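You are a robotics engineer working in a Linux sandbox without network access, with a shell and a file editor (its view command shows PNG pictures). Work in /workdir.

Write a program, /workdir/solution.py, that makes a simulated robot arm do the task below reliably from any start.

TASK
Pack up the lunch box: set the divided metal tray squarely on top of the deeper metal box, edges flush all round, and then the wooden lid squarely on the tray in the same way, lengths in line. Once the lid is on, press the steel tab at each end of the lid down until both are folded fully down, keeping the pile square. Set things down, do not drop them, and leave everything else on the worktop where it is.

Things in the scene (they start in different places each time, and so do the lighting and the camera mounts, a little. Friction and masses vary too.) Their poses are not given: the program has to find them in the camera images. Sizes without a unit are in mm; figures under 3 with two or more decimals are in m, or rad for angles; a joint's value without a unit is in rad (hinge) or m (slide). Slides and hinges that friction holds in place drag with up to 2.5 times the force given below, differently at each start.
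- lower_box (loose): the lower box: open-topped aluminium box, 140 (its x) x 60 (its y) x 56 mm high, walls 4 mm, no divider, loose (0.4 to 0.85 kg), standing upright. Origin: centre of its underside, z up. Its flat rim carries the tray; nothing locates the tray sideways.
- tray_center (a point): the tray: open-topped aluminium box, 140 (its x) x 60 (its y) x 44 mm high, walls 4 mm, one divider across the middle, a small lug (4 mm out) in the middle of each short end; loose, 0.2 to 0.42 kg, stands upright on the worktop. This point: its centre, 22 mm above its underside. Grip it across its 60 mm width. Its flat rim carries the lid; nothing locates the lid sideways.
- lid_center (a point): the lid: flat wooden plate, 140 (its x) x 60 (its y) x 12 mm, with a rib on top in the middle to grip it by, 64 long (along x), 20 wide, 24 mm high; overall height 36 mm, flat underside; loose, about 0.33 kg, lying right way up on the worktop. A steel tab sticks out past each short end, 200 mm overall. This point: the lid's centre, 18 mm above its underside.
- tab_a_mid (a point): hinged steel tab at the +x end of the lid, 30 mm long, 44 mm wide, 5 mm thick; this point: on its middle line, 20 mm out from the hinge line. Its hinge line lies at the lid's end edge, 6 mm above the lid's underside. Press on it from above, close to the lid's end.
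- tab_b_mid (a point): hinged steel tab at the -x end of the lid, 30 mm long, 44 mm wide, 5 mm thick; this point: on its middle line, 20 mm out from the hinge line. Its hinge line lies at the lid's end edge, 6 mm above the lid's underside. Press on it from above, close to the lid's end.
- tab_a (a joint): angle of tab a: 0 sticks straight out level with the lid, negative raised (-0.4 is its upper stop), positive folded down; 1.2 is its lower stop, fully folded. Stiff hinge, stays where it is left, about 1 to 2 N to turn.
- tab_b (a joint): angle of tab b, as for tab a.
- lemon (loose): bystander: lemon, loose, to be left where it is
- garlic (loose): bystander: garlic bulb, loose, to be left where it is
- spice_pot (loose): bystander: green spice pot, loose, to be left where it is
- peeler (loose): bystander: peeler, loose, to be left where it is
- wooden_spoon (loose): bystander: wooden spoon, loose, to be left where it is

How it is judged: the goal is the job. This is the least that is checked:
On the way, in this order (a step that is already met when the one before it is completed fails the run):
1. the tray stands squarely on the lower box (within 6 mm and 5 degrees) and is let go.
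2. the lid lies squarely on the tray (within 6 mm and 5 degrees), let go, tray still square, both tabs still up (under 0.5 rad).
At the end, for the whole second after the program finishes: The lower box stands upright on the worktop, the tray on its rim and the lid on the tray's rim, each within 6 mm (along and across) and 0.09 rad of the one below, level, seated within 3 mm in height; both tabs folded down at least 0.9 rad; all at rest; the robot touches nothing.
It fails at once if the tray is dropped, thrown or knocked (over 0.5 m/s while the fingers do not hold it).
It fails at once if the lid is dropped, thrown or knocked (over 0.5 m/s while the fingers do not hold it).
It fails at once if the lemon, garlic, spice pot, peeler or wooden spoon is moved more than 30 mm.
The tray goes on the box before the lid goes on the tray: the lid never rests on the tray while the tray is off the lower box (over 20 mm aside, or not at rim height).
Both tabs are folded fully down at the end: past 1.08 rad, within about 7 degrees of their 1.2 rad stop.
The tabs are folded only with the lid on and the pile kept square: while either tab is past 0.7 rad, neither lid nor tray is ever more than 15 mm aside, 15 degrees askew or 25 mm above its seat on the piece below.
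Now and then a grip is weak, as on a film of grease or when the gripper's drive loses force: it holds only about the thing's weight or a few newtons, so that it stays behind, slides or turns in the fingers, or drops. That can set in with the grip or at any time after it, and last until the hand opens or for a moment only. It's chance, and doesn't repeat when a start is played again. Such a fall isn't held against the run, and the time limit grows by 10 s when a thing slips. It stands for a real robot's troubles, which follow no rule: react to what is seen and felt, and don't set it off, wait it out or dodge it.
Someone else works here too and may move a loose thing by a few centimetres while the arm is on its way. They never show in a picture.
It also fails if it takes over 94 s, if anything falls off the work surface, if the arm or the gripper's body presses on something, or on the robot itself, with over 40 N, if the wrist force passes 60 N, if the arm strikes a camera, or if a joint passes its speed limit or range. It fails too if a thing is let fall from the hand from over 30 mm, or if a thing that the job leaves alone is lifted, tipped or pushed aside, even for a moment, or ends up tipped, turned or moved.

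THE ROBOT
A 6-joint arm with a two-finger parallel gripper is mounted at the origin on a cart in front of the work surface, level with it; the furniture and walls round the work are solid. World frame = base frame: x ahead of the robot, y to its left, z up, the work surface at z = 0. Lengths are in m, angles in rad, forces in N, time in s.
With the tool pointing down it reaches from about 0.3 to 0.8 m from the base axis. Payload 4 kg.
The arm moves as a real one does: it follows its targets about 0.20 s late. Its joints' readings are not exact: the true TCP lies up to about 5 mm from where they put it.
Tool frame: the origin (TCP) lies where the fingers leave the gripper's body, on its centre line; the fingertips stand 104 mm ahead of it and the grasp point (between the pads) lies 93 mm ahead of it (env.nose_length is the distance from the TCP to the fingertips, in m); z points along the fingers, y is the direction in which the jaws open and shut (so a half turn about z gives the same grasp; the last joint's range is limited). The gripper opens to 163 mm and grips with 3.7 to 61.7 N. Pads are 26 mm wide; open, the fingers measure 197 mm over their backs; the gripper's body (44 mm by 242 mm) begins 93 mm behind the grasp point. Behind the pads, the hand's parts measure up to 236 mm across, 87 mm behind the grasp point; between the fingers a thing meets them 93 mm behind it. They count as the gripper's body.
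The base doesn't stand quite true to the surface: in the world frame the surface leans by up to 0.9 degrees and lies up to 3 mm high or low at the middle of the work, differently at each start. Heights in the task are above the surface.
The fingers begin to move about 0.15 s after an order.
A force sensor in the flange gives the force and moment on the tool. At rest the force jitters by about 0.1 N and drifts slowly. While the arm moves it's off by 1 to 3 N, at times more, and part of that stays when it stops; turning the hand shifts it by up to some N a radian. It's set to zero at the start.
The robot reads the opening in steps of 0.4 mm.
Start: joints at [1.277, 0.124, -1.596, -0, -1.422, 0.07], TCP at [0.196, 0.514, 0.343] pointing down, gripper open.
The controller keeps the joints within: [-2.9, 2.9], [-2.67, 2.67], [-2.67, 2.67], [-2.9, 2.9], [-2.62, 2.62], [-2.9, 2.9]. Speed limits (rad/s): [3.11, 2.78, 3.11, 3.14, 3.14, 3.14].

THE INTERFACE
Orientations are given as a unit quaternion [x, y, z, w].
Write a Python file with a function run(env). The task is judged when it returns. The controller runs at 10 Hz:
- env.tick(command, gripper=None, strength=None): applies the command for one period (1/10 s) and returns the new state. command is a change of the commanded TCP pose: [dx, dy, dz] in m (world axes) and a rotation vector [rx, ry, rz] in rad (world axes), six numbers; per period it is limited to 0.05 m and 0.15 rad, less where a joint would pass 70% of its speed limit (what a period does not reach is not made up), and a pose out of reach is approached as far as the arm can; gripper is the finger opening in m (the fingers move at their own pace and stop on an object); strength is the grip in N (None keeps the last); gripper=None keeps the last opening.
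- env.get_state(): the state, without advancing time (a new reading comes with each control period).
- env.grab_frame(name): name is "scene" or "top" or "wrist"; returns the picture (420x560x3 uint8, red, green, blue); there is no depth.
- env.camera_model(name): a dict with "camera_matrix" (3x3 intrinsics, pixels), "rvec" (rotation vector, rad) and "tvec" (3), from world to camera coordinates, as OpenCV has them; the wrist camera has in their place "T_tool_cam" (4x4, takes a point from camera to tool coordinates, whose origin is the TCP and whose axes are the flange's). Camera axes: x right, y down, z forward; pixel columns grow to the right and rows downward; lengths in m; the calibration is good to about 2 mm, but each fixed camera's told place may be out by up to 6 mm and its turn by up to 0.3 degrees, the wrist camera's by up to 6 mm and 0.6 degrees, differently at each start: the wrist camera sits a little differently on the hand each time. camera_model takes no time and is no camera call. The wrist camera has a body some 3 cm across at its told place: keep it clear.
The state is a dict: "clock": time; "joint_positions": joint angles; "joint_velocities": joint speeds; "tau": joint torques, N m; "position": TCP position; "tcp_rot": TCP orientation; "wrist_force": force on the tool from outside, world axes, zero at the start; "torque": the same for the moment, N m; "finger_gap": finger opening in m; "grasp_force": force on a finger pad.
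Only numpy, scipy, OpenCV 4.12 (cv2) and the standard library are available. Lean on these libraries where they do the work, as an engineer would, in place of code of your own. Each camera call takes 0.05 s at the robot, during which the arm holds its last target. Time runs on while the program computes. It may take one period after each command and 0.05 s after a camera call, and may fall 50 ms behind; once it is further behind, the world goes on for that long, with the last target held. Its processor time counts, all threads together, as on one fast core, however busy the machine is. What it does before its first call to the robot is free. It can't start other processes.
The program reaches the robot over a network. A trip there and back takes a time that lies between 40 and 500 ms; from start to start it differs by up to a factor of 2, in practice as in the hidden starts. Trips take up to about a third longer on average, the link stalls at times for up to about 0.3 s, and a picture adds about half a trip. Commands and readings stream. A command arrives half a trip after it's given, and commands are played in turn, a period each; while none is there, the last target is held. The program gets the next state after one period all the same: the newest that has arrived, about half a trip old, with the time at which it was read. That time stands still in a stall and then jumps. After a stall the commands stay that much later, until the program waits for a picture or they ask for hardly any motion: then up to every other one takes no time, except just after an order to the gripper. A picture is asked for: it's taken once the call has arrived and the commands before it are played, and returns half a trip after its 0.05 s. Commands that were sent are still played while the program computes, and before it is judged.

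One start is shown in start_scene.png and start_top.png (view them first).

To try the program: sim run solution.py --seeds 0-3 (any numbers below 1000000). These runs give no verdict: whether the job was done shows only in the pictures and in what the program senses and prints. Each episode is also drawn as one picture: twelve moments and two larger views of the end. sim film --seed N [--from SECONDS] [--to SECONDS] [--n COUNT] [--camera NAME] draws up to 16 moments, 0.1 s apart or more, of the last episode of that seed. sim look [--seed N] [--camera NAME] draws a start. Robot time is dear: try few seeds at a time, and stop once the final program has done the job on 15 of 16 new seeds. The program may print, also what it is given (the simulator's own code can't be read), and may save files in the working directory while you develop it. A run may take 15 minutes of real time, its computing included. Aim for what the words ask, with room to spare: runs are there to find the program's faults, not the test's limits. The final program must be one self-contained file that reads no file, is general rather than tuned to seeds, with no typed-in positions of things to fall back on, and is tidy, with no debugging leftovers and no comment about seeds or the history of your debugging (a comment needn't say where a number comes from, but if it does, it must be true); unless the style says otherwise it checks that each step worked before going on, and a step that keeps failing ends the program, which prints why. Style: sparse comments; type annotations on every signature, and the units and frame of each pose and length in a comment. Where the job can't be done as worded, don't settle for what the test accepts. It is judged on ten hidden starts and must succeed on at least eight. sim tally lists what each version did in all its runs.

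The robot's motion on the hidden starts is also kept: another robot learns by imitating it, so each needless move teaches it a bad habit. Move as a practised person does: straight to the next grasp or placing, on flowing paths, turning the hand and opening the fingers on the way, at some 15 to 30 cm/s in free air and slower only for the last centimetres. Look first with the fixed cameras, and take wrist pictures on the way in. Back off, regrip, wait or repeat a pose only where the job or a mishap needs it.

View /workdir/start_scene.png

View /workdir/start_top.png

```bash
cd /workdir; ls -la; sim --help; sim run --help; sim look --help; sim film --help; nproc; python3 -V
```

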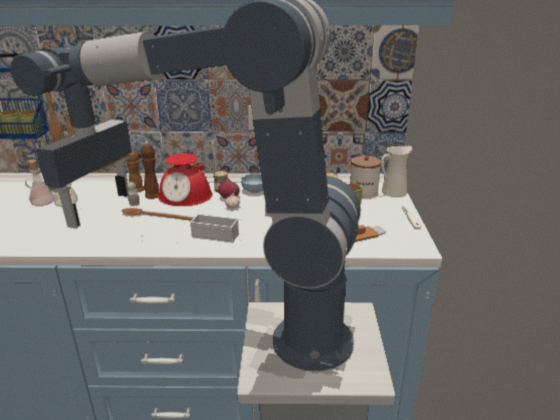

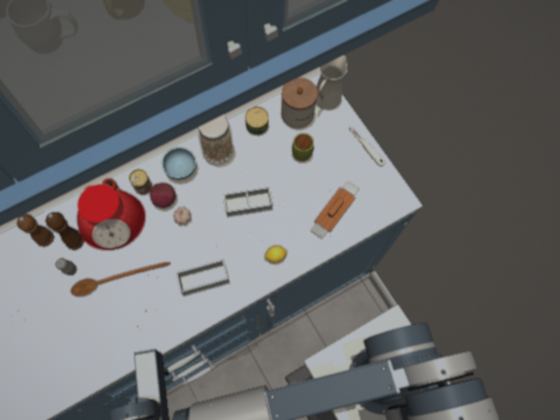

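```text
total 620
drwxr-xr-x  3 agent agent   4096 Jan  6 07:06 .
drwxr-xr-x 23 root  root    4096 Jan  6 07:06 ..
drwxr-xr-x  2 agent agent   4096 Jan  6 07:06 pics
-rw-r--r--  1 agent agent 353477 Jan  1  1970 start_scene.png
-rw-r--r--  1 agent agent 265943 Jan  1  1970 start_top.png
usage: sim [-h] {run,look,film,tally} ...

positional arguments:
  {run,look,film,tally}

options:
  -h, --help            show this help message and exit
usage: sim run [-h] [--seeds SEEDS] [--film] program

positional arguments:
  program

options:
  -h, --help     show this help message and exit
  --seeds SEEDS
  --film
usage: sim look [-h] [--seed SEED] [--camera CAMERA]

options:
  -h, --help       show this help message and exit
  --seed SEED
  --camera CAMERA
usage: sim film [-h] [--seed SEED] [--from START] [--to STOP] [--n N]
                [--camera CAMERA]

options:
  -h, --help       show this help message and exit
  --seed SEED
  --from START
  --to STOP
  --n N
  --camera CAMERA
4
Python 3.13.15
```

```bash
cd /workdir; for s in 1 2 3 4 5 6; do sim look --seed $s --camera top; done; sim look --seed 1 --camera wrist; sim look --seed 1; ls pics
cat > probe.py <<'E'
import numpy as np, cv2, pickle, time
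def run(env):
    s=env.get_state(); print(s, env.nose_length)
    print([a for a in dir(env) if not a.startswith('_')])
    for n in ('scene','top','wrist'):
        print(n, env.camera_model(n))
        im=env.grab_frame(n); print(env.get_state()['clock'])
        cv2.imwrite(f'p_{n}.png', im[...,::-1])
E
sim run probe.py --seeds 0
```

```text
picture: /workdir/pics/look_1.png
picture: /workdir/pics/look_2.png
picture: /workdir/pics/look_3.png
picture: /workdir/pics/look_4.png
picture: /workdir/pics/look_5.png
picture: /workdir/pics/look_6.png
picture: /workdir/pics/look_7.png
picture: /workdir/pics/look_8.png
look_1.png
look_2.png
look_3.png
look_4.png
look_5.png
look_6.png
look_7.png
look_8.png
seed 0: ran (1.76 s)
  peaks (forces smoothed over 0.04 s; joint_speed as a share of its limit): {'wrist_N': 0.05, 'joint_speed': 0.0}
  printed:
    {'clock': 0.0, 'joint_positions': array([ 1.27729894e+00,  1.24346580e-01, -1.59600962e+00,  4.85600662e-05,
           -1.42179751e+00,  7.02957421e-02]), 'joint_velocities': array([ 0.00121341, -0.00074246, -0.00253159, -0.00092512, -0.00197602,
           -0.00046276]), 'tau': array([-2.21184244e-02, -3.78113633e+01,  3.01821760e+01, -8.42331157e-01,
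           -2.77361294e-02,  1.64674419e-03]), 'position': array([0.19567261, 0.51398465, 0.34228953]), 'tcp_rot': array([ 8.23355425e-01,  5.67526004e-01, -2.34205129e-04,  1.56277316e-04]), 'wrist_force': array([0., 0., 0.]), 'torque': array([-5.73247692e-05, -8.06577816e-04,  4.87907309e-04]), 'grasp_force': 0.0, 'finger_gap': 0.163349} 0.1041
    ['Unreachable', 'camera_model', 'get_state', 'grab_frame', 'nose_length', 'tick']
    scene {'camera_matrix': array([[472.26489417,   0.        , 282.29007776],
           [  0.        , 472.26489417, 213.0970256 ],
           [  0.        ,   0.        ,   1.        ]]), 'rvec': array([ 1.51727009, -1.55584389,  0.91879455]), 'tvec': array([0.05477846, 0.28563432, 1.08717845])}
    0.1167
    top {'camera_matrix': array([[547.03748157,   0.        , 263.43631371],
           [  0.        , 547.03748157, 216.2358842 ],
           [  0.        ,   0.        ,   1.        ]]), 'rvec': array([ 1.55667898, -2.48048172,  0.41919261]), 'tvec': array([0.32767562, 0.47257444, 1.50256784])}
    0.275
    wrist {'camera_matrix': array([[465.97836601,   0.        , 282.75657936],
           [  0.        , 465.97836601, 202.91809542],
           [  0.        ,   0.        ,   1.        ]]), 'T_tool_cam': array([[ 3.77910438e-04, -9.65256686e-01, -2.61303247e-01,
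             7.58038893e-02],
           [ 9.99999919e-01,  4.01220356e-04, -3.58595751e-05,
             2.51778722e-02],
           [ 1.39453876e-04, -2.61303213e-01,  9.65256759e-01,
            -7.07337310e-02],
           [ 0.00000000e+00,  0.00000000e+00,  0.00000000e+00,
             1.00000000e+00]])}
    0.425
1 run
```

```bash
cd /workdir; python3 -c "
import cv2,numpy as np
ims=[cv2.imread(f'pics/look_{i}.png') for i in range(1,9)]
print([i.shape for i in ims])
cv2.imwrite('m.png',np.vstack([np.hstack(ims[0:3]),np.hstack(ims[3:6]),np.hstack(ims[6:8]+[cv2.imread('p_wrist.png')])]))
a=cv2.imread('p_top.png')[130:330,150:400]
cv2.imwrite('z.png',cv2.resize(a,None,fx=5,fy=5,interpolation=cv2.INTER_CUBIC))
"; ls pics
```

View /workdir/m.png

View /workdir/z.png

```text
[(420, 560, 3), (420, 560, 3), (420, 560, 3), (420, 560, 3), (420, 560, 3), (420, 560, 3), (420, 560, 3), (420, 560, 3)]
look_1.png
look_2.png
look_3.png
look_4.png
look_5.png
look_6.png
look_7.png
look_8.png
```

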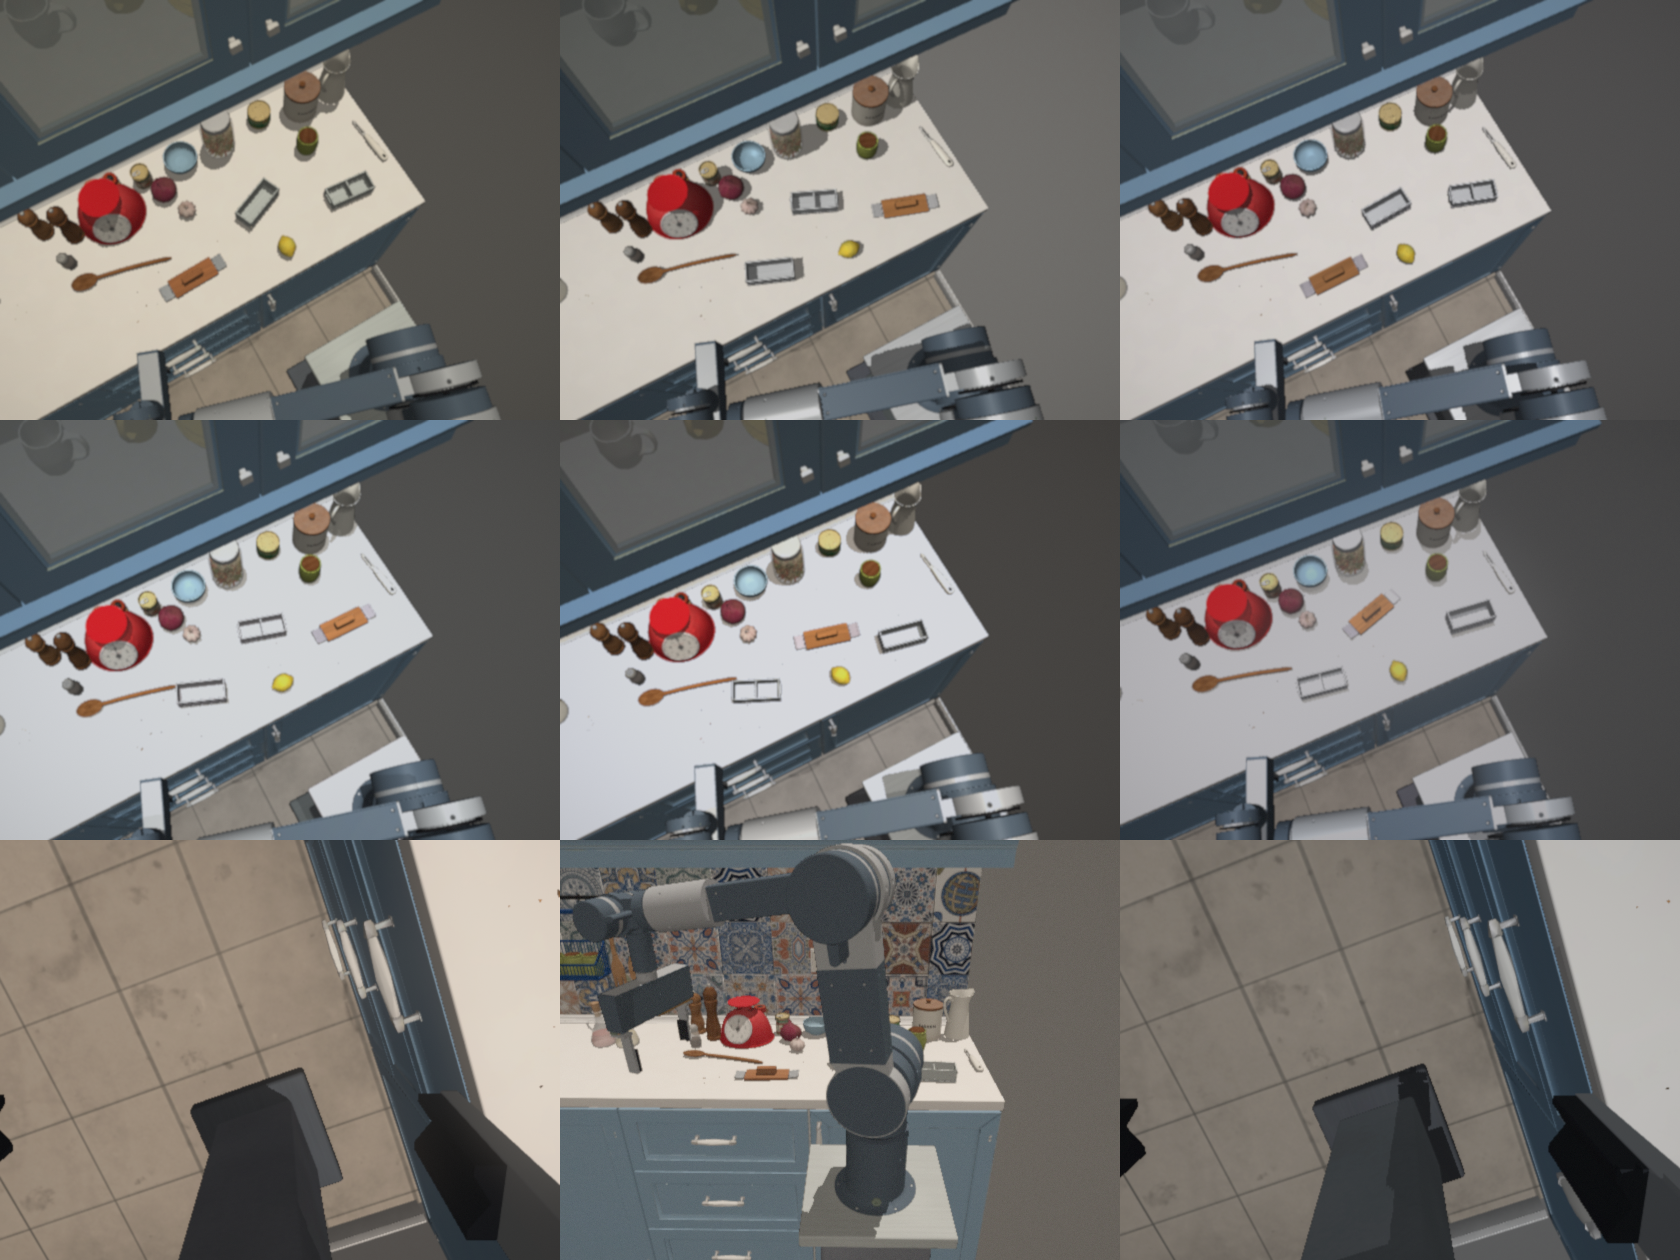

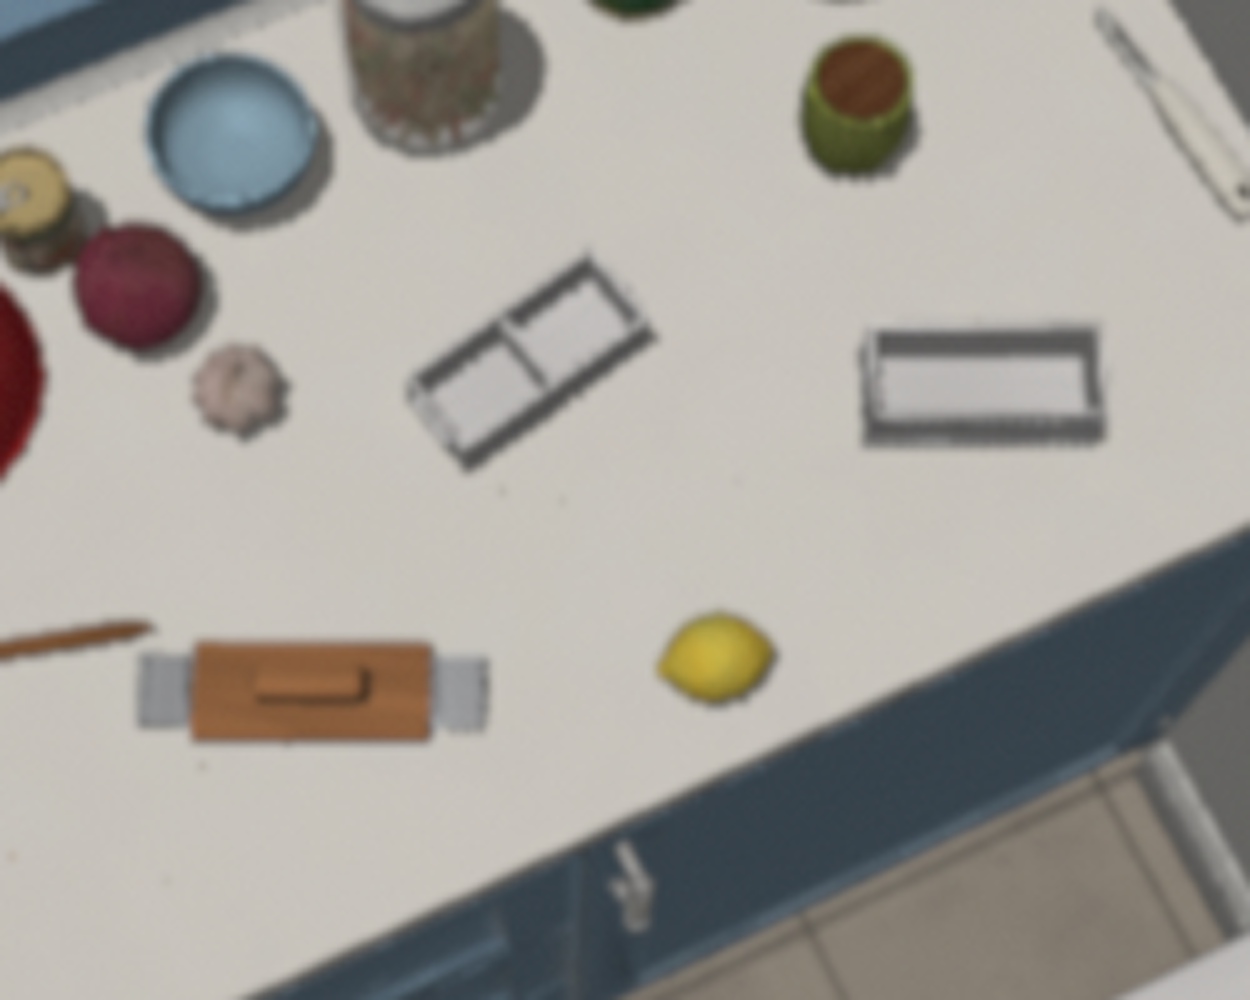

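```bash
cd /workdir; cat > rect.py <<'E'
import cv2,numpy as np
K=np.array([[547.03748157,0,263.43631371],[0,547.03748157,216.2358842],[0,0,1]])
r=np.array([ 1.55667898, -2.48048172,  0.41919261]);t=np.array([0.32767562, 0.47257444, 1.50256784])
R=cv2.Rodrigues(r)[0];print(-R.T@t)
R2=cv2.Rodrigues(np.array([ 1.51727009, -1.55584389,  0.91879455]))[0];print(-R2.T@np.array([0.05477846, 0.28563432, 1.08717845]))
H=K@np.c_[R[:,0],R[:,1],t]@np.array([[0,-.001,1.0],[-.001,0,.7],[0,0,1]])
im=cv2.warpPerspective(cv2.imread('p_top.png'),H,(1300,800),flags=cv2.WARP_INVERSE_MAP|cv2.INTER_CUBIC)
for i in range(0,1300,100): cv2.line(im,(i,0),(i,800),(0,255,0),1);cv2.putText(im,f'{.7-i/1000:.1f}',(i,12),0,.4,(0,0,255))
for i in range(0,800,100): cv2.line(im,(0,i),(1300,i),(0,255,0),1);cv2.putText(im,f'{1-i/1000:.1f}',(0,i),0,.4,(0,0,255))
cv2.imwrite('z.png',im)
E
python3 rect.py
```

View /workdir/z.png

```text
[0.09178101 0.31090712 1.57585565]
[-0.84187213  0.02952081  0.74627372]
```

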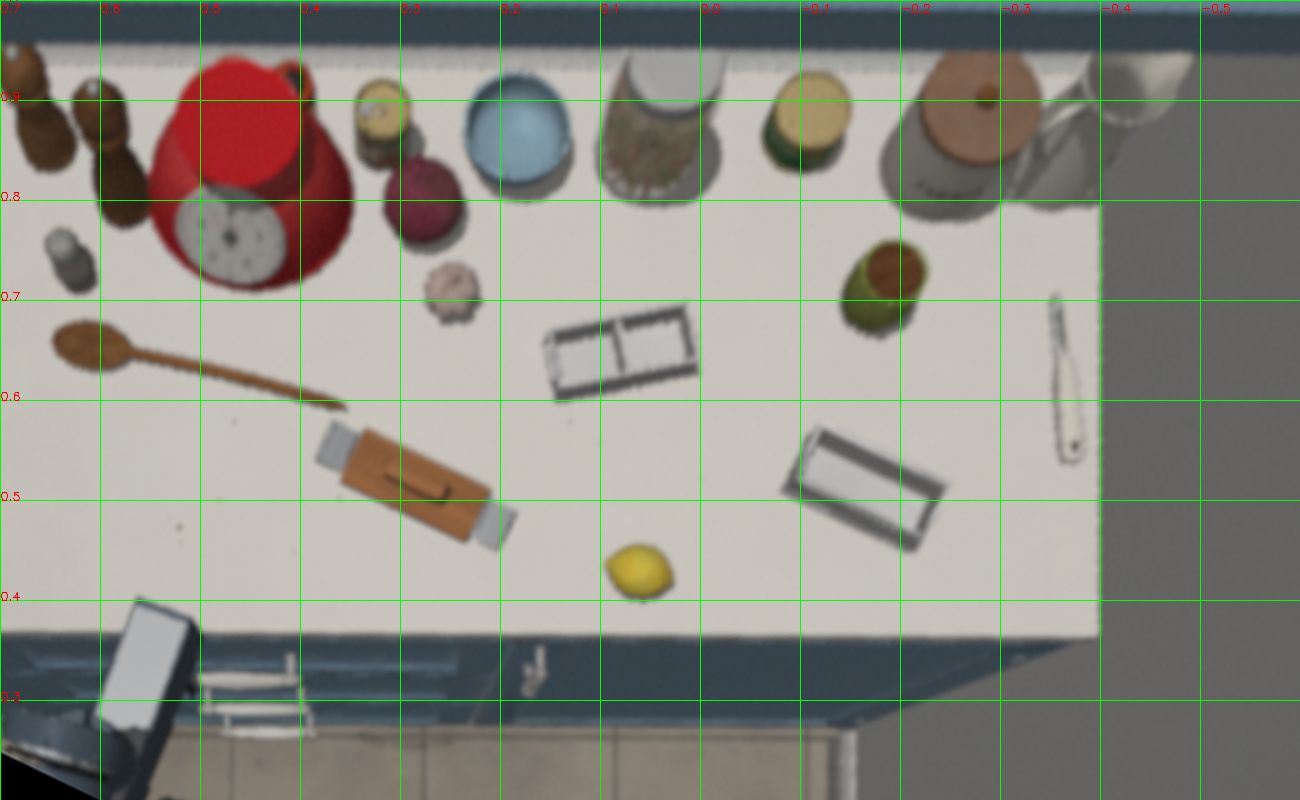

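```bash
cd /workdir; mkdir -p data; cat > probe.py <<'E'
import numpy as np, cv2, pickle, time
from scipy.spatial.transform import Rotation as Ro
def run(env):
    s=env.get_state(); log=[]; tr=[]
    cams={n:env.camera_model(n) for n in ('scene','top','wrist')}
    p=s['position'].copy(); R=Ro.from_quat(s['tcp_rot'])
    def snap(n):
        a=env.get_state(); im=env.grab_frame(n); b=env.get_state(); log.append((n,im,a,b)); print(n,a['clock'],b['clock'],np.round(b['position']-p,4))
    def go(q,yaw,n,g=None,w=6):
        nonlocal p,R
        q=np.array(q); R1=Ro.from_euler('xz',[np.pi,np.radians(yaw)]); rv=(R1*R.inv()).as_rotvec()
        u=np.linspace(0,1,n+1); u=np.diff(u*u*(3-2*u)); d=q-p
        for k in list(u)+[0]*w:
            st=env.tick(np.r_[d*k,rv*k],g); p=p+d*k; tr.append((p.copy(),st))
        R=R1
    snap('top');snap('scene')
    go([.51,.29,.26],90,14,.10);snap('wrist')
    go([.51,.29,.19],90,6);snap('wrist')
    go([.63,.08,.20],90,12);snap('wrist');snap('top')
    go([.50,-.15,.20],90,14,.06);snap('wrist')
    go([.44,-.15,.24],90,6,.02);snap('wrist')
    go([.50,-.15,.24],0,14,.163);snap('wrist');snap('scene')
    pickle.dump((cams,log,tr),open(f'data/a_{cams["top"]["tvec"][0]:.5f}.pkl','wb'))
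E
sim run probe.py --seeds 1-3; ls data pics
python3 -c "
import pickle,glob,cv2,numpy as np
for i,f in enumerate(sorted(glob.glob('data/a_*'))):
    c,l,tr=pickle.load(open(f,'rb'))
    ims=[x[1][...,::-1] for x in l[1:]]
    cv2.imwrite(f'm{i}.png',np.vstack([np.hstack(ims[k:k+3]) for k in (0,3,6)]))
    print(c['wrist'])
for p,s in tr[:45]: print(s['clock'],p.round(4),s['position'].round(4),s['wrist_force'].round(2),round(s['finger_gap'],4))
"
```

View /workdir/m0.png

View /workdir/m1.png

```text
seed 1: ran (12.67 s)
  peaks (forces smoothed over 0.04 s; joint_speed as a share of its limit): {'wrist_N': 1.01, 'joint_speed': 0.48}
  printed:
    top 0.0 0.1 [-0.  0.  0.]
    scene 0.1 0.2167 [0. 0. 0.]
    wrist 2.2167 2.3333 [-0.0003  0.0002  0.0006]
    wrist 3.5333 3.65 [0.0002 0.0001 0.0009]
    wrist 5.45 5.5667 [-0.0001  0.0003  0.0003]
    top 5.5667 5.6833 [-0.0001  0.0002  0.0002]
    wrist 7.6833 7.8 [0.0001 0.0003 0.0003]
    wrist 9.0 9.1167 [ 0.0001  0.0001 -0.0005]
    wrist 11.1167 11.2333 [-0.0002  0.0001  0.0002]
    scene 11.2333 11.35 [-0.0001  0.0002  0.0002]
seed 2: ran (12.97 s)
  peaks (forces smoothed over 0.04 s; joint_speed as a share of its limit): {'wrist_N': 1.03, 'joint_speed': 0.48}; upsets: ['tray was moved 19 mm at 4.4 s']
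  printed:
    top 0.0 0.1083 [ 0. -0.  0.]
    scene 0.1083 0.2583 [ 0. -0.  0.]
    wrist 2.2583 2.4 [-0.0003  0.0002  0.0006]
    wrist 3.6 3.75 [0.0002 0.0001 0.0009]
    wrist 5.55 5.7 [-0.0001  0.0003  0.0003]
    top 5.7 5.85 [-0.0001  0.0001  0.0003]
    wrist 7.85 8.0 [0.0001 0.0003 0.0003]
    wrist 9.2 9.3417 [ 0.0001  0.0001 -0.0006]
    wrist 11.3417 11.4917 [-0.0002  0.0001  0.0002]
    scene 11.4917 11.6333 [-0.0001  0.0001  0.0003]
seed 3: ran (12.64 s)
  peaks (forces smoothed over 0.04 s; joint_speed as a share of its limit): {'wrist_N': 0.96, 'joint_speed': 0.48}; upsets: ['tray was moved 25 mm at 6.1 s']
  printed:
    top 0.0 0.1 [ 0. -0.  0.]
    scene 0.1 0.2083 [ 0. -0.  0.]
    wrist 2.2083 2.325 [-0.0002  0.0005  0.001 ]
    wrist 3.525 3.6417 [0.0002 0.0004 0.0014]
    wrist 5.4417 5.5583 [-0.0001  0.0007  0.0008]
    top 5.5583 5.6667 [-0.      0.0005  0.0008]
    wrist 7.6667 7.7833 [0.0002 0.0006 0.0008]
    wrist 8.9833 9.1 [ 0.0002  0.0004 -0.    ]
    wrist 11.1 11.2167 [-0.0001  0.0005  0.0007]
    scene 11.2167 11.325 [0.     0.0004 0.0007]
seed 1 drawn, picture: /workdir/pics/film_4_1.png
seed 2 drawn, picture: /workdir/pics/film_4_2.png
seed 3 drawn, picture: /workdir/pics/film_4_3.png
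3 run
data:
a_0.31477.pkl
a_0.32579.pkl
a_0.33084.pkl

pics:
film_4_1.png
film_4_2.png
film_4_3.png
look_1.png
look_2.png
look_3.png
look_4.png
look_5.png
look_6.png
look_7.png
look_8.png
{'camera_matrix': array([[465.97836601,   0.        , 282.75657936],
       [  0.        , 465.97836601, 202.91809542],
       [  0.        ,   0.        ,   1.        ]]), 'T_tool_cam': array([[ 3.77910438e-04, -9.65256686e-01, -2.61303247e-01,
         7.58052667e-02],
       [ 9.99999919e-01,  4.01220356e-04, -3.58595751e-05,
         2.51836822e-02],
       [ 1.39453876e-04, -2.61303213e-01,  9.65256759e-01,
        -7.07297865e-02],
       [ 0.00000000e+00,  0.00000000e+00,  0.00000000e+00,
         1.00000000e+00]])}
{'camera_matrix': array([[465.97836601,   0.        , 282.75657936],
       [  0.        , 465.97836601, 202.91809542],
       [  0.        ,   0.        ,   1.        ]]), 'T_tool_cam': array([[ 3.77910438e-04, -9.65256686e-01, -2.61303247e-01,
         7.58123645e-02],
       [ 9.99999919e-01,  4.01220356e-04, -3.58595751e-05,
         2.51967069e-02],
       [ 1.39453876e-04, -2.61303213e-01,  9.65256759e-01,
        -7.07240381e-02],
       [ 0.00000000e+00,  0.00000000e+00,  0.00000000e+00,
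         1.00000000e+00]])}
{'camera_matrix': array([[465.97836601,   0.        , 282.75657936],
       [  0.        , 465.97836601, 202.91809542],
       [  0.        ,   0.        ,   1.        ]]), 'T_tool_cam': array([[ 3.77910438e-04, -9.65256686e-01, -2.61303247e-01,
         7.58031949e-02],
       [ 9.99999919e-01,  4.01220356e-04, -3.58595751e-05,
         2.51838281e-02],
       [ 1.39453876e-04, -2.61303213e-01,  9.65256759e-01,
        -7.07279609e-02],
       [ 0.00000000e+00,  0.00000000e+00,  0.00000000e+00,
         1.00000000e+00]])}
0.3167 [0.2002 0.5107 0.3411] [0.1957 0.514  0.3423] [-0.04  0.15 -0.  ] 0.1633
0.4167 [0.2131 0.5016 0.3377] [0.196  0.5139 0.3427] [-0.79  1.24 -0.11] 0.163
0.5167 [0.2328 0.4875 0.3326] [0.2007 0.5117 0.3434] [-1.82  1.5   1.  ] 0.1497
0.6167 [0.258  0.4696 0.326 ] [0.212  0.504  0.3405] [-0.99  1.43 -0.21] 0.1308
0.7167 [0.2873 0.4487 0.3183] [0.2295 0.4915 0.3356] [-0.24  1.04 -1.36] 0.111
0.8167 [0.3194 0.4258 0.3099] [0.2527 0.4754 0.3298] [-0.24  2.31 -0.75] 0.1012
0.9167 [0.3528 0.402  0.3011] [0.2804 0.4561 0.3229] [-1.18  1.44 -0.37] 0.1001
1.0167 [0.3863 0.3782 0.2924] [0.3111 0.4345 0.3157] [0.57 0.09 0.7 ] 0.1001
1.1167 [0.4184 0.3553 0.284 ] [0.3436 0.4116 0.3088] [-0.23  0.75 -0.36] 0.1001
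1.2167 [0.4477 0.3344 0.2763] [0.376  0.3877 0.2993] [0.71 1.31 0.13] 0.1001
1.3167 [0.4729 0.3164 0.2697] [0.4069 0.364  0.2889] [0.84 0.4  1.26] 0.1001
1.4167 [0.4926 0.3024 0.2646] [0.4364 0.3428 0.281 ] [ 1.94  1.32 -0.39] 0.1001
1.5167 [0.5054 0.2933 0.2612] [0.4624 0.3242 0.2742] [1.59 0.28 0.42] 0.1001
1.6167 [0.51 0.29 0.26] [0.4832 0.309  0.2684] [ 0.79  2.76 -0.91] 0.1001
1.7167 [0.51 0.29 0.26] [0.4975 0.2983 0.2642] [ 1.01  0.76 -0.47] 0.1001
1.8167 [0.51 0.29 0.26] [0.505  0.2927 0.262 ] [0.92 1.33 0.08] 0.1001
1.9167 [0.51 0.29 0.26] [0.5078 0.291  0.2614] [1.17 0.94 0.41] 0.1001
2.0167 [0.51 0.29 0.26] [0.5087 0.2907 0.2615] [1.   1.88 0.43] 0.1001
2.1167 [0.51 0.29 0.26] [0.5092 0.2906 0.2614] [ 0.98  1.32 -0.18] 0.1001
2.2167 [0.51 0.29 0.26] [0.5095 0.2904 0.261 ] [ 0.94  1.1  -0.49] 0.1001
2.4333 [0.51   0.29   0.2548] [0.5099 0.2901 0.2604] [ 0.57  1.96 -0.24] 0.1001
2.5333 [0.51   0.29   0.2419] [0.5104 0.2903 0.26  ] [ 0.27  1.93 -0.06] 0.1001
2.6333 [0.51  0.29  0.225] [0.512  0.2913 0.2571] [1.01 1.81 1.44] 0.1001
2.7333 [0.51   0.29   0.2081] [0.5121 0.2913 0.2464] [0.67 1.29 1.14] 0.1001
2.8333 [0.51   0.29   0.1952] [0.5109 0.2905 0.2295] [1.03 1.69 0.52] 0.1001
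2.9333 [0.51 0.29 0.19] [0.5099 0.2898 0.2125] [0.39 1.54 0.94] 0.1001
3.0333 [0.51 0.29 0.19] [0.5096 0.2896 0.1996] [ 2.02  1.56 -0.73] 0.1001
3.1333 [0.51 0.29 0.19] [0.5096 0.2896 0.1929] [0.98 1.67 0.06] 0.1001
3.2333 [0.51 0.29 0.19] [0.51   0.29   0.1915] [ 1.53  1.38 -0.18] 0.1001
3.3333 [0.51 0.29 0.19] [0.5104 0.2902 0.1914] [0.7  1.4  0.04] 0.1001
3.4333 [0.51 0.29 0.19] [0.5103 0.2902 0.1912] [0.7  1.57 0.41] 0.1001
3.5333 [0.51 0.29 0.19] [0.5102 0.2901 0.191 ] [1.07 1.88 0.04] 0.1001
3.75 [0.5124 0.2859 0.1902] [0.5102 0.2901 0.1908] [ 1.64  1.98 -0.33] 0.1001
3.85 [0.5189 0.2744 0.1907] [0.5105 0.2893 0.1906] [ 1.1   2.4  -0.37] 0.1001
3.95 [0.5288 0.2572 0.1916] [0.5129 0.2851 0.1905] [-0.13  2.06 -1.06] 0.1001
4.05 [0.5411 0.2356 0.1926] [0.5183 0.2751 0.1903] [0.85 2.89 0.26] 0.1001
4.15 [0.5551 0.211  0.1938] [0.5265 0.2592 0.1898] [0.99 1.85 0.38] 0.1001
4.25 [0.57  0.185 0.195] [0.5377 0.2393 0.1906] [ 0.4   1.04 -0.39] 0.1001
4.35 [0.5849 0.159  0.1962] [0.5511 0.2165 0.1919] [1.33 1.79 0.37] 0.1001
4.45 [0.5989 0.1344 0.1974] [0.5654 0.1917 0.1932] [0.63 1.26 0.51] 0.1001
4.55 [0.6113 0.1128 0.1984] [0.5799 0.1664 0.1944] [2.78 2.29 0.98] 0.1001
4.65 [0.6211 0.0956 0.1993] [0.5938 0.142  0.1954] [2.1  0.6  0.08] 0.1001
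4.75 [0.6276 0.0841 0.1998] [0.6062 0.1199 0.1963] [1.83 1.38 0.97] 0.1001
4.85 [0.63 0.08 0.2 ] [0.6164 0.1017 0.197 ] [2.   0.58 0.4 ] 0.1001
4.95 [0.63 0.08 0.2 ] [0.6236 0.0893 0.1978] [ 1.12  0.06 -0.66] 0.1001
```

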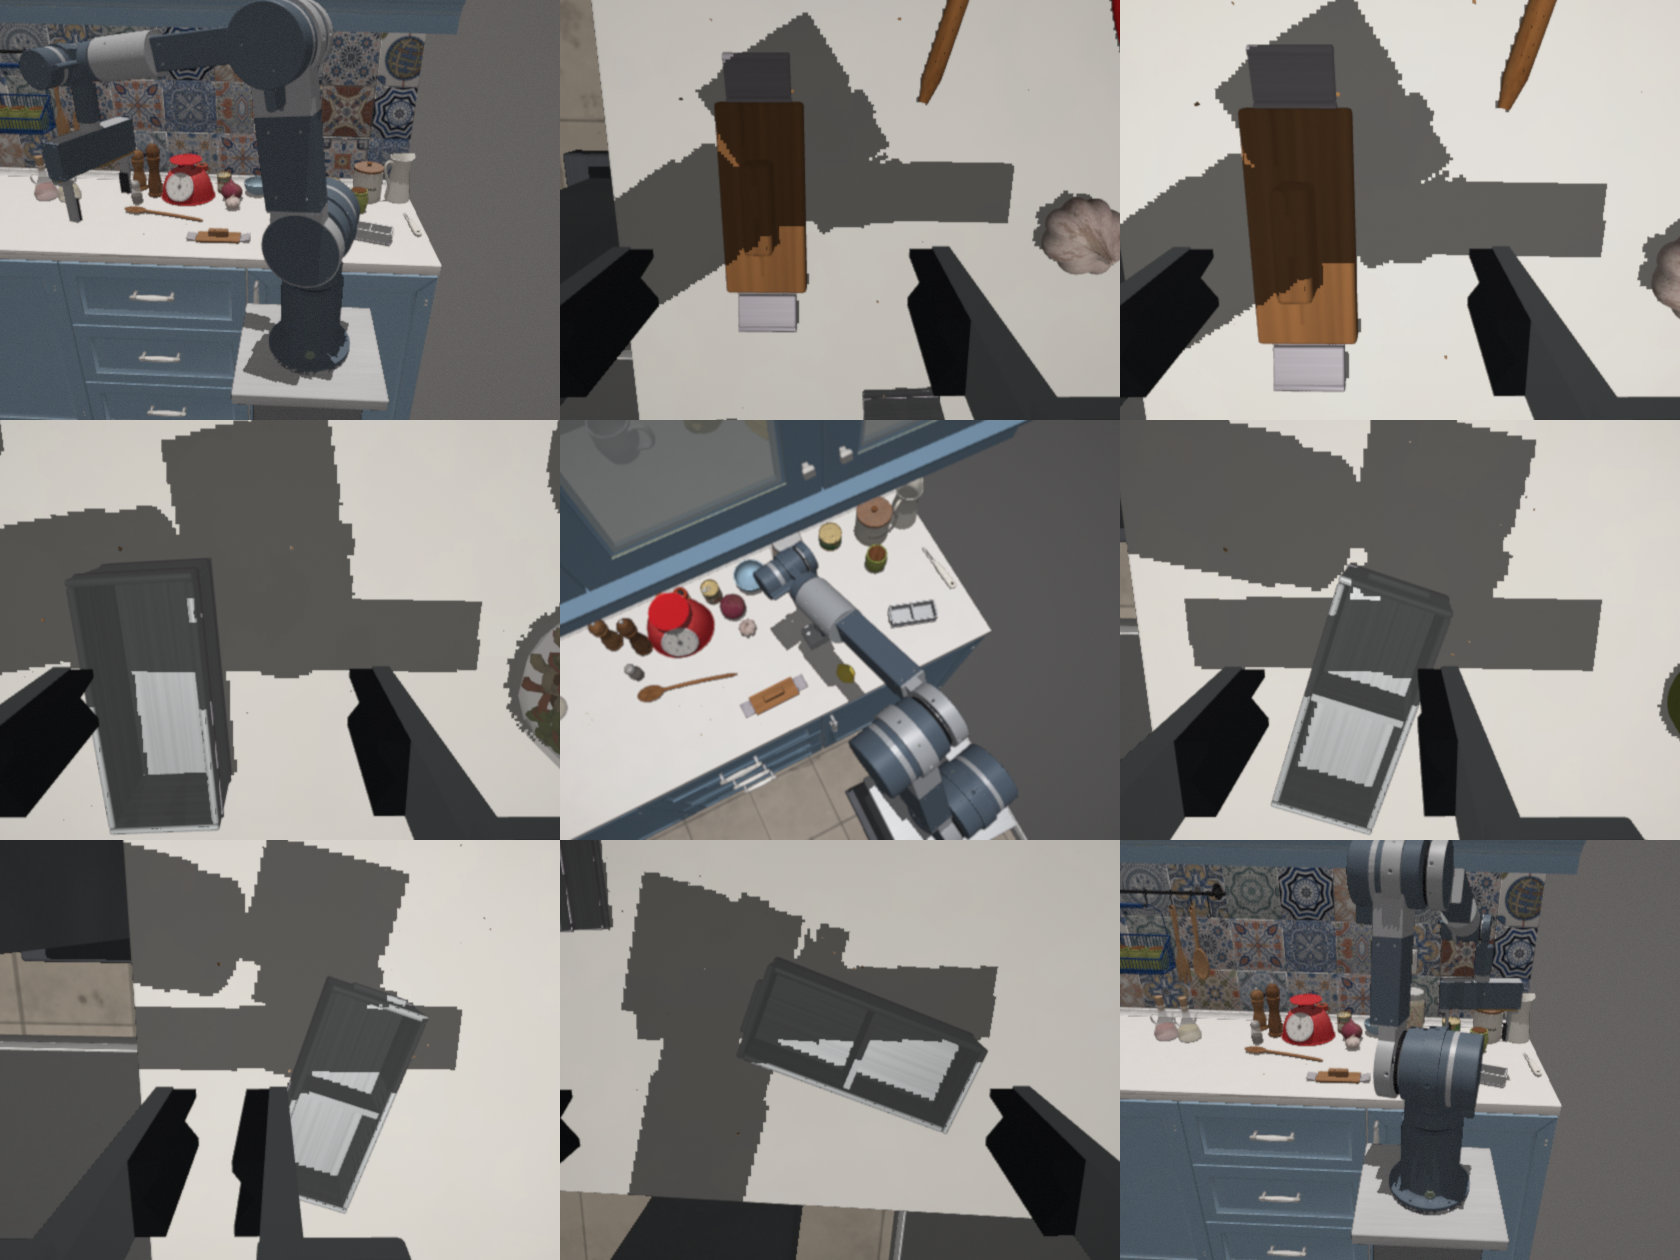

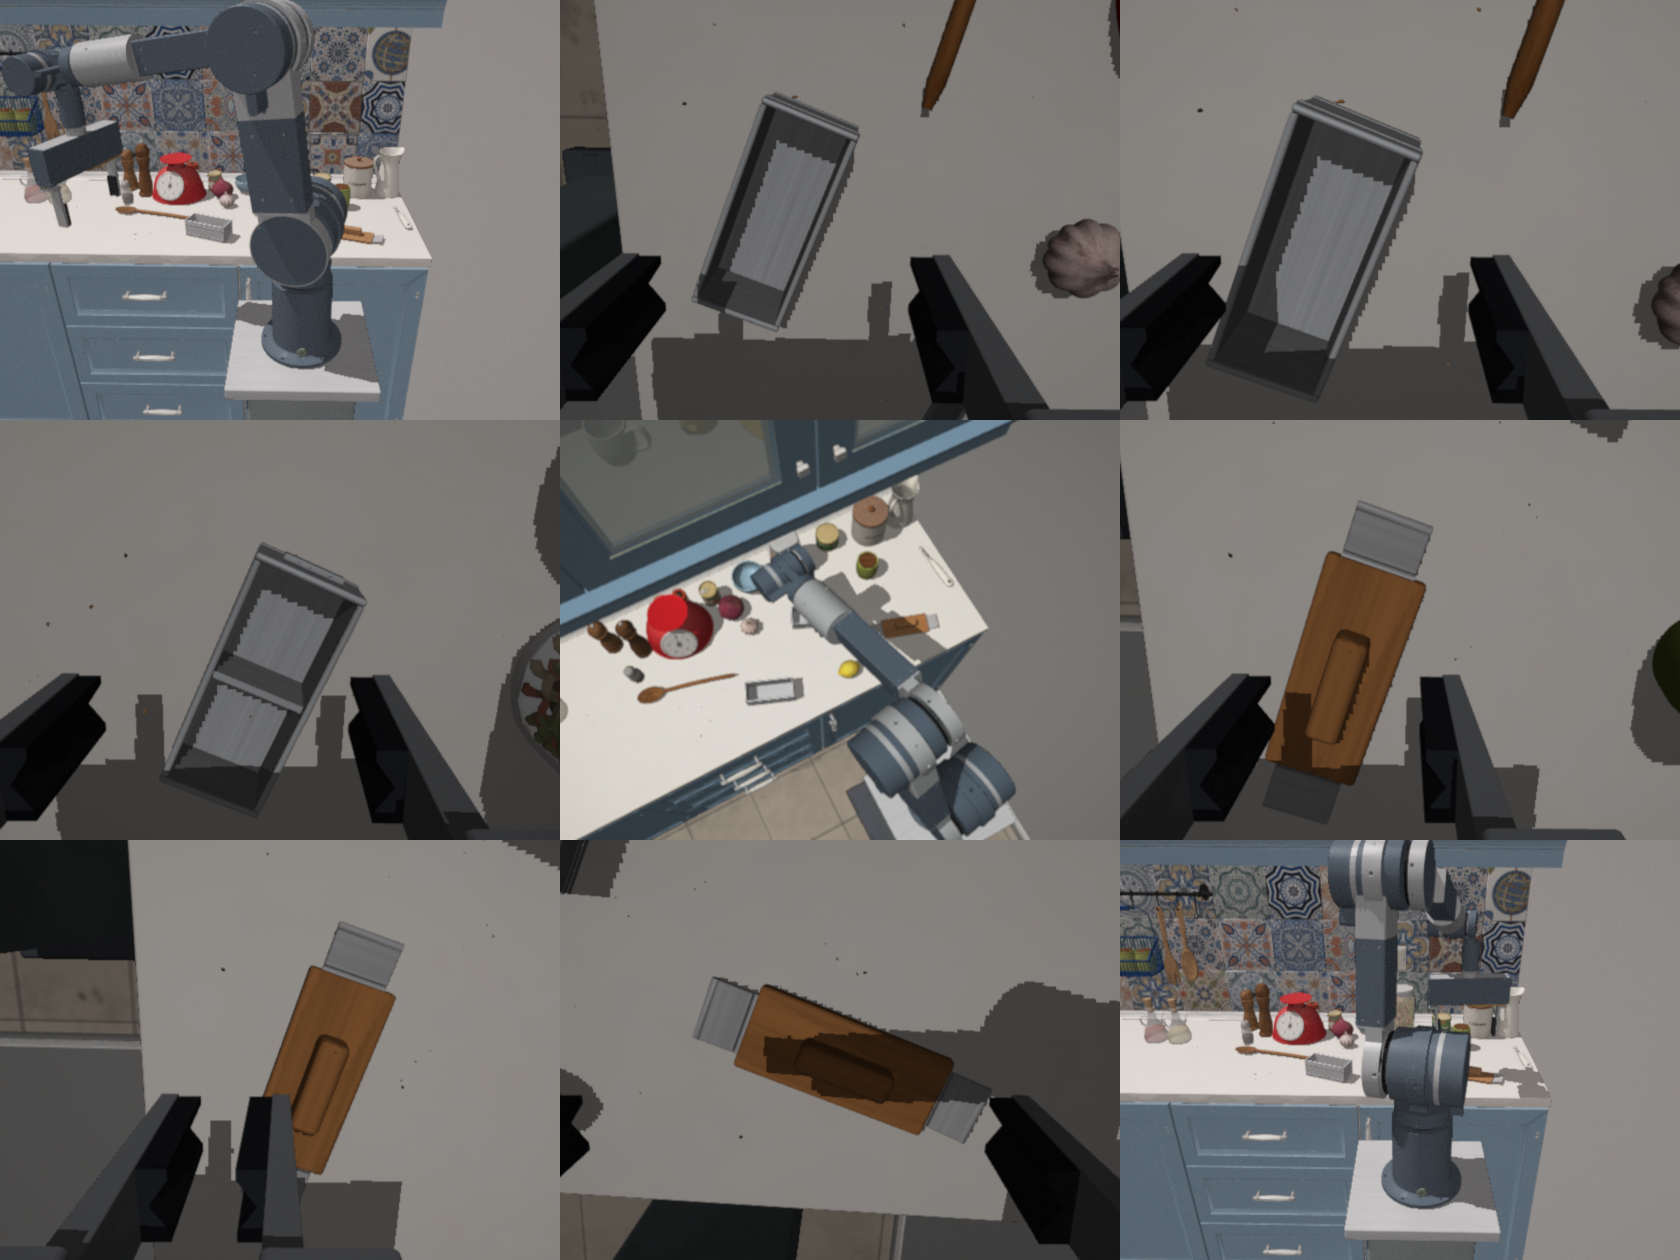

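```bash
cd /workdir; python3 -c "
import pickle,glob,cv2,numpy as np
D=[pickle.load(open(f,'rb')) for f in sorted(glob.glob('data/a_*'))]
def z(im,x,y,w=280,h=320): 
    a=(255*(im[y:y+h,x:x+w,::-1]/200.).clip(0,1)**.7).astype('u1'); return cv2.resize(a,None,fx=2.2,fy=2.2,interpolation=cv2.INTER_CUBIC)
cv2.imwrite('z.png',np.vstack([np.hstack([z(D[1][1][3][1],60,90),z(D[1][1][4][1],120,100),z(D[1][1][6][1],80,70)]),np.hstack([z(D[0][1][4][1],20,100),z(D[0][1][8][1],160,40),z(D[0][1][7][1],90,100)])]))
"
```

View /workdir/z.png

View /workdir/pics/film_4_1.png

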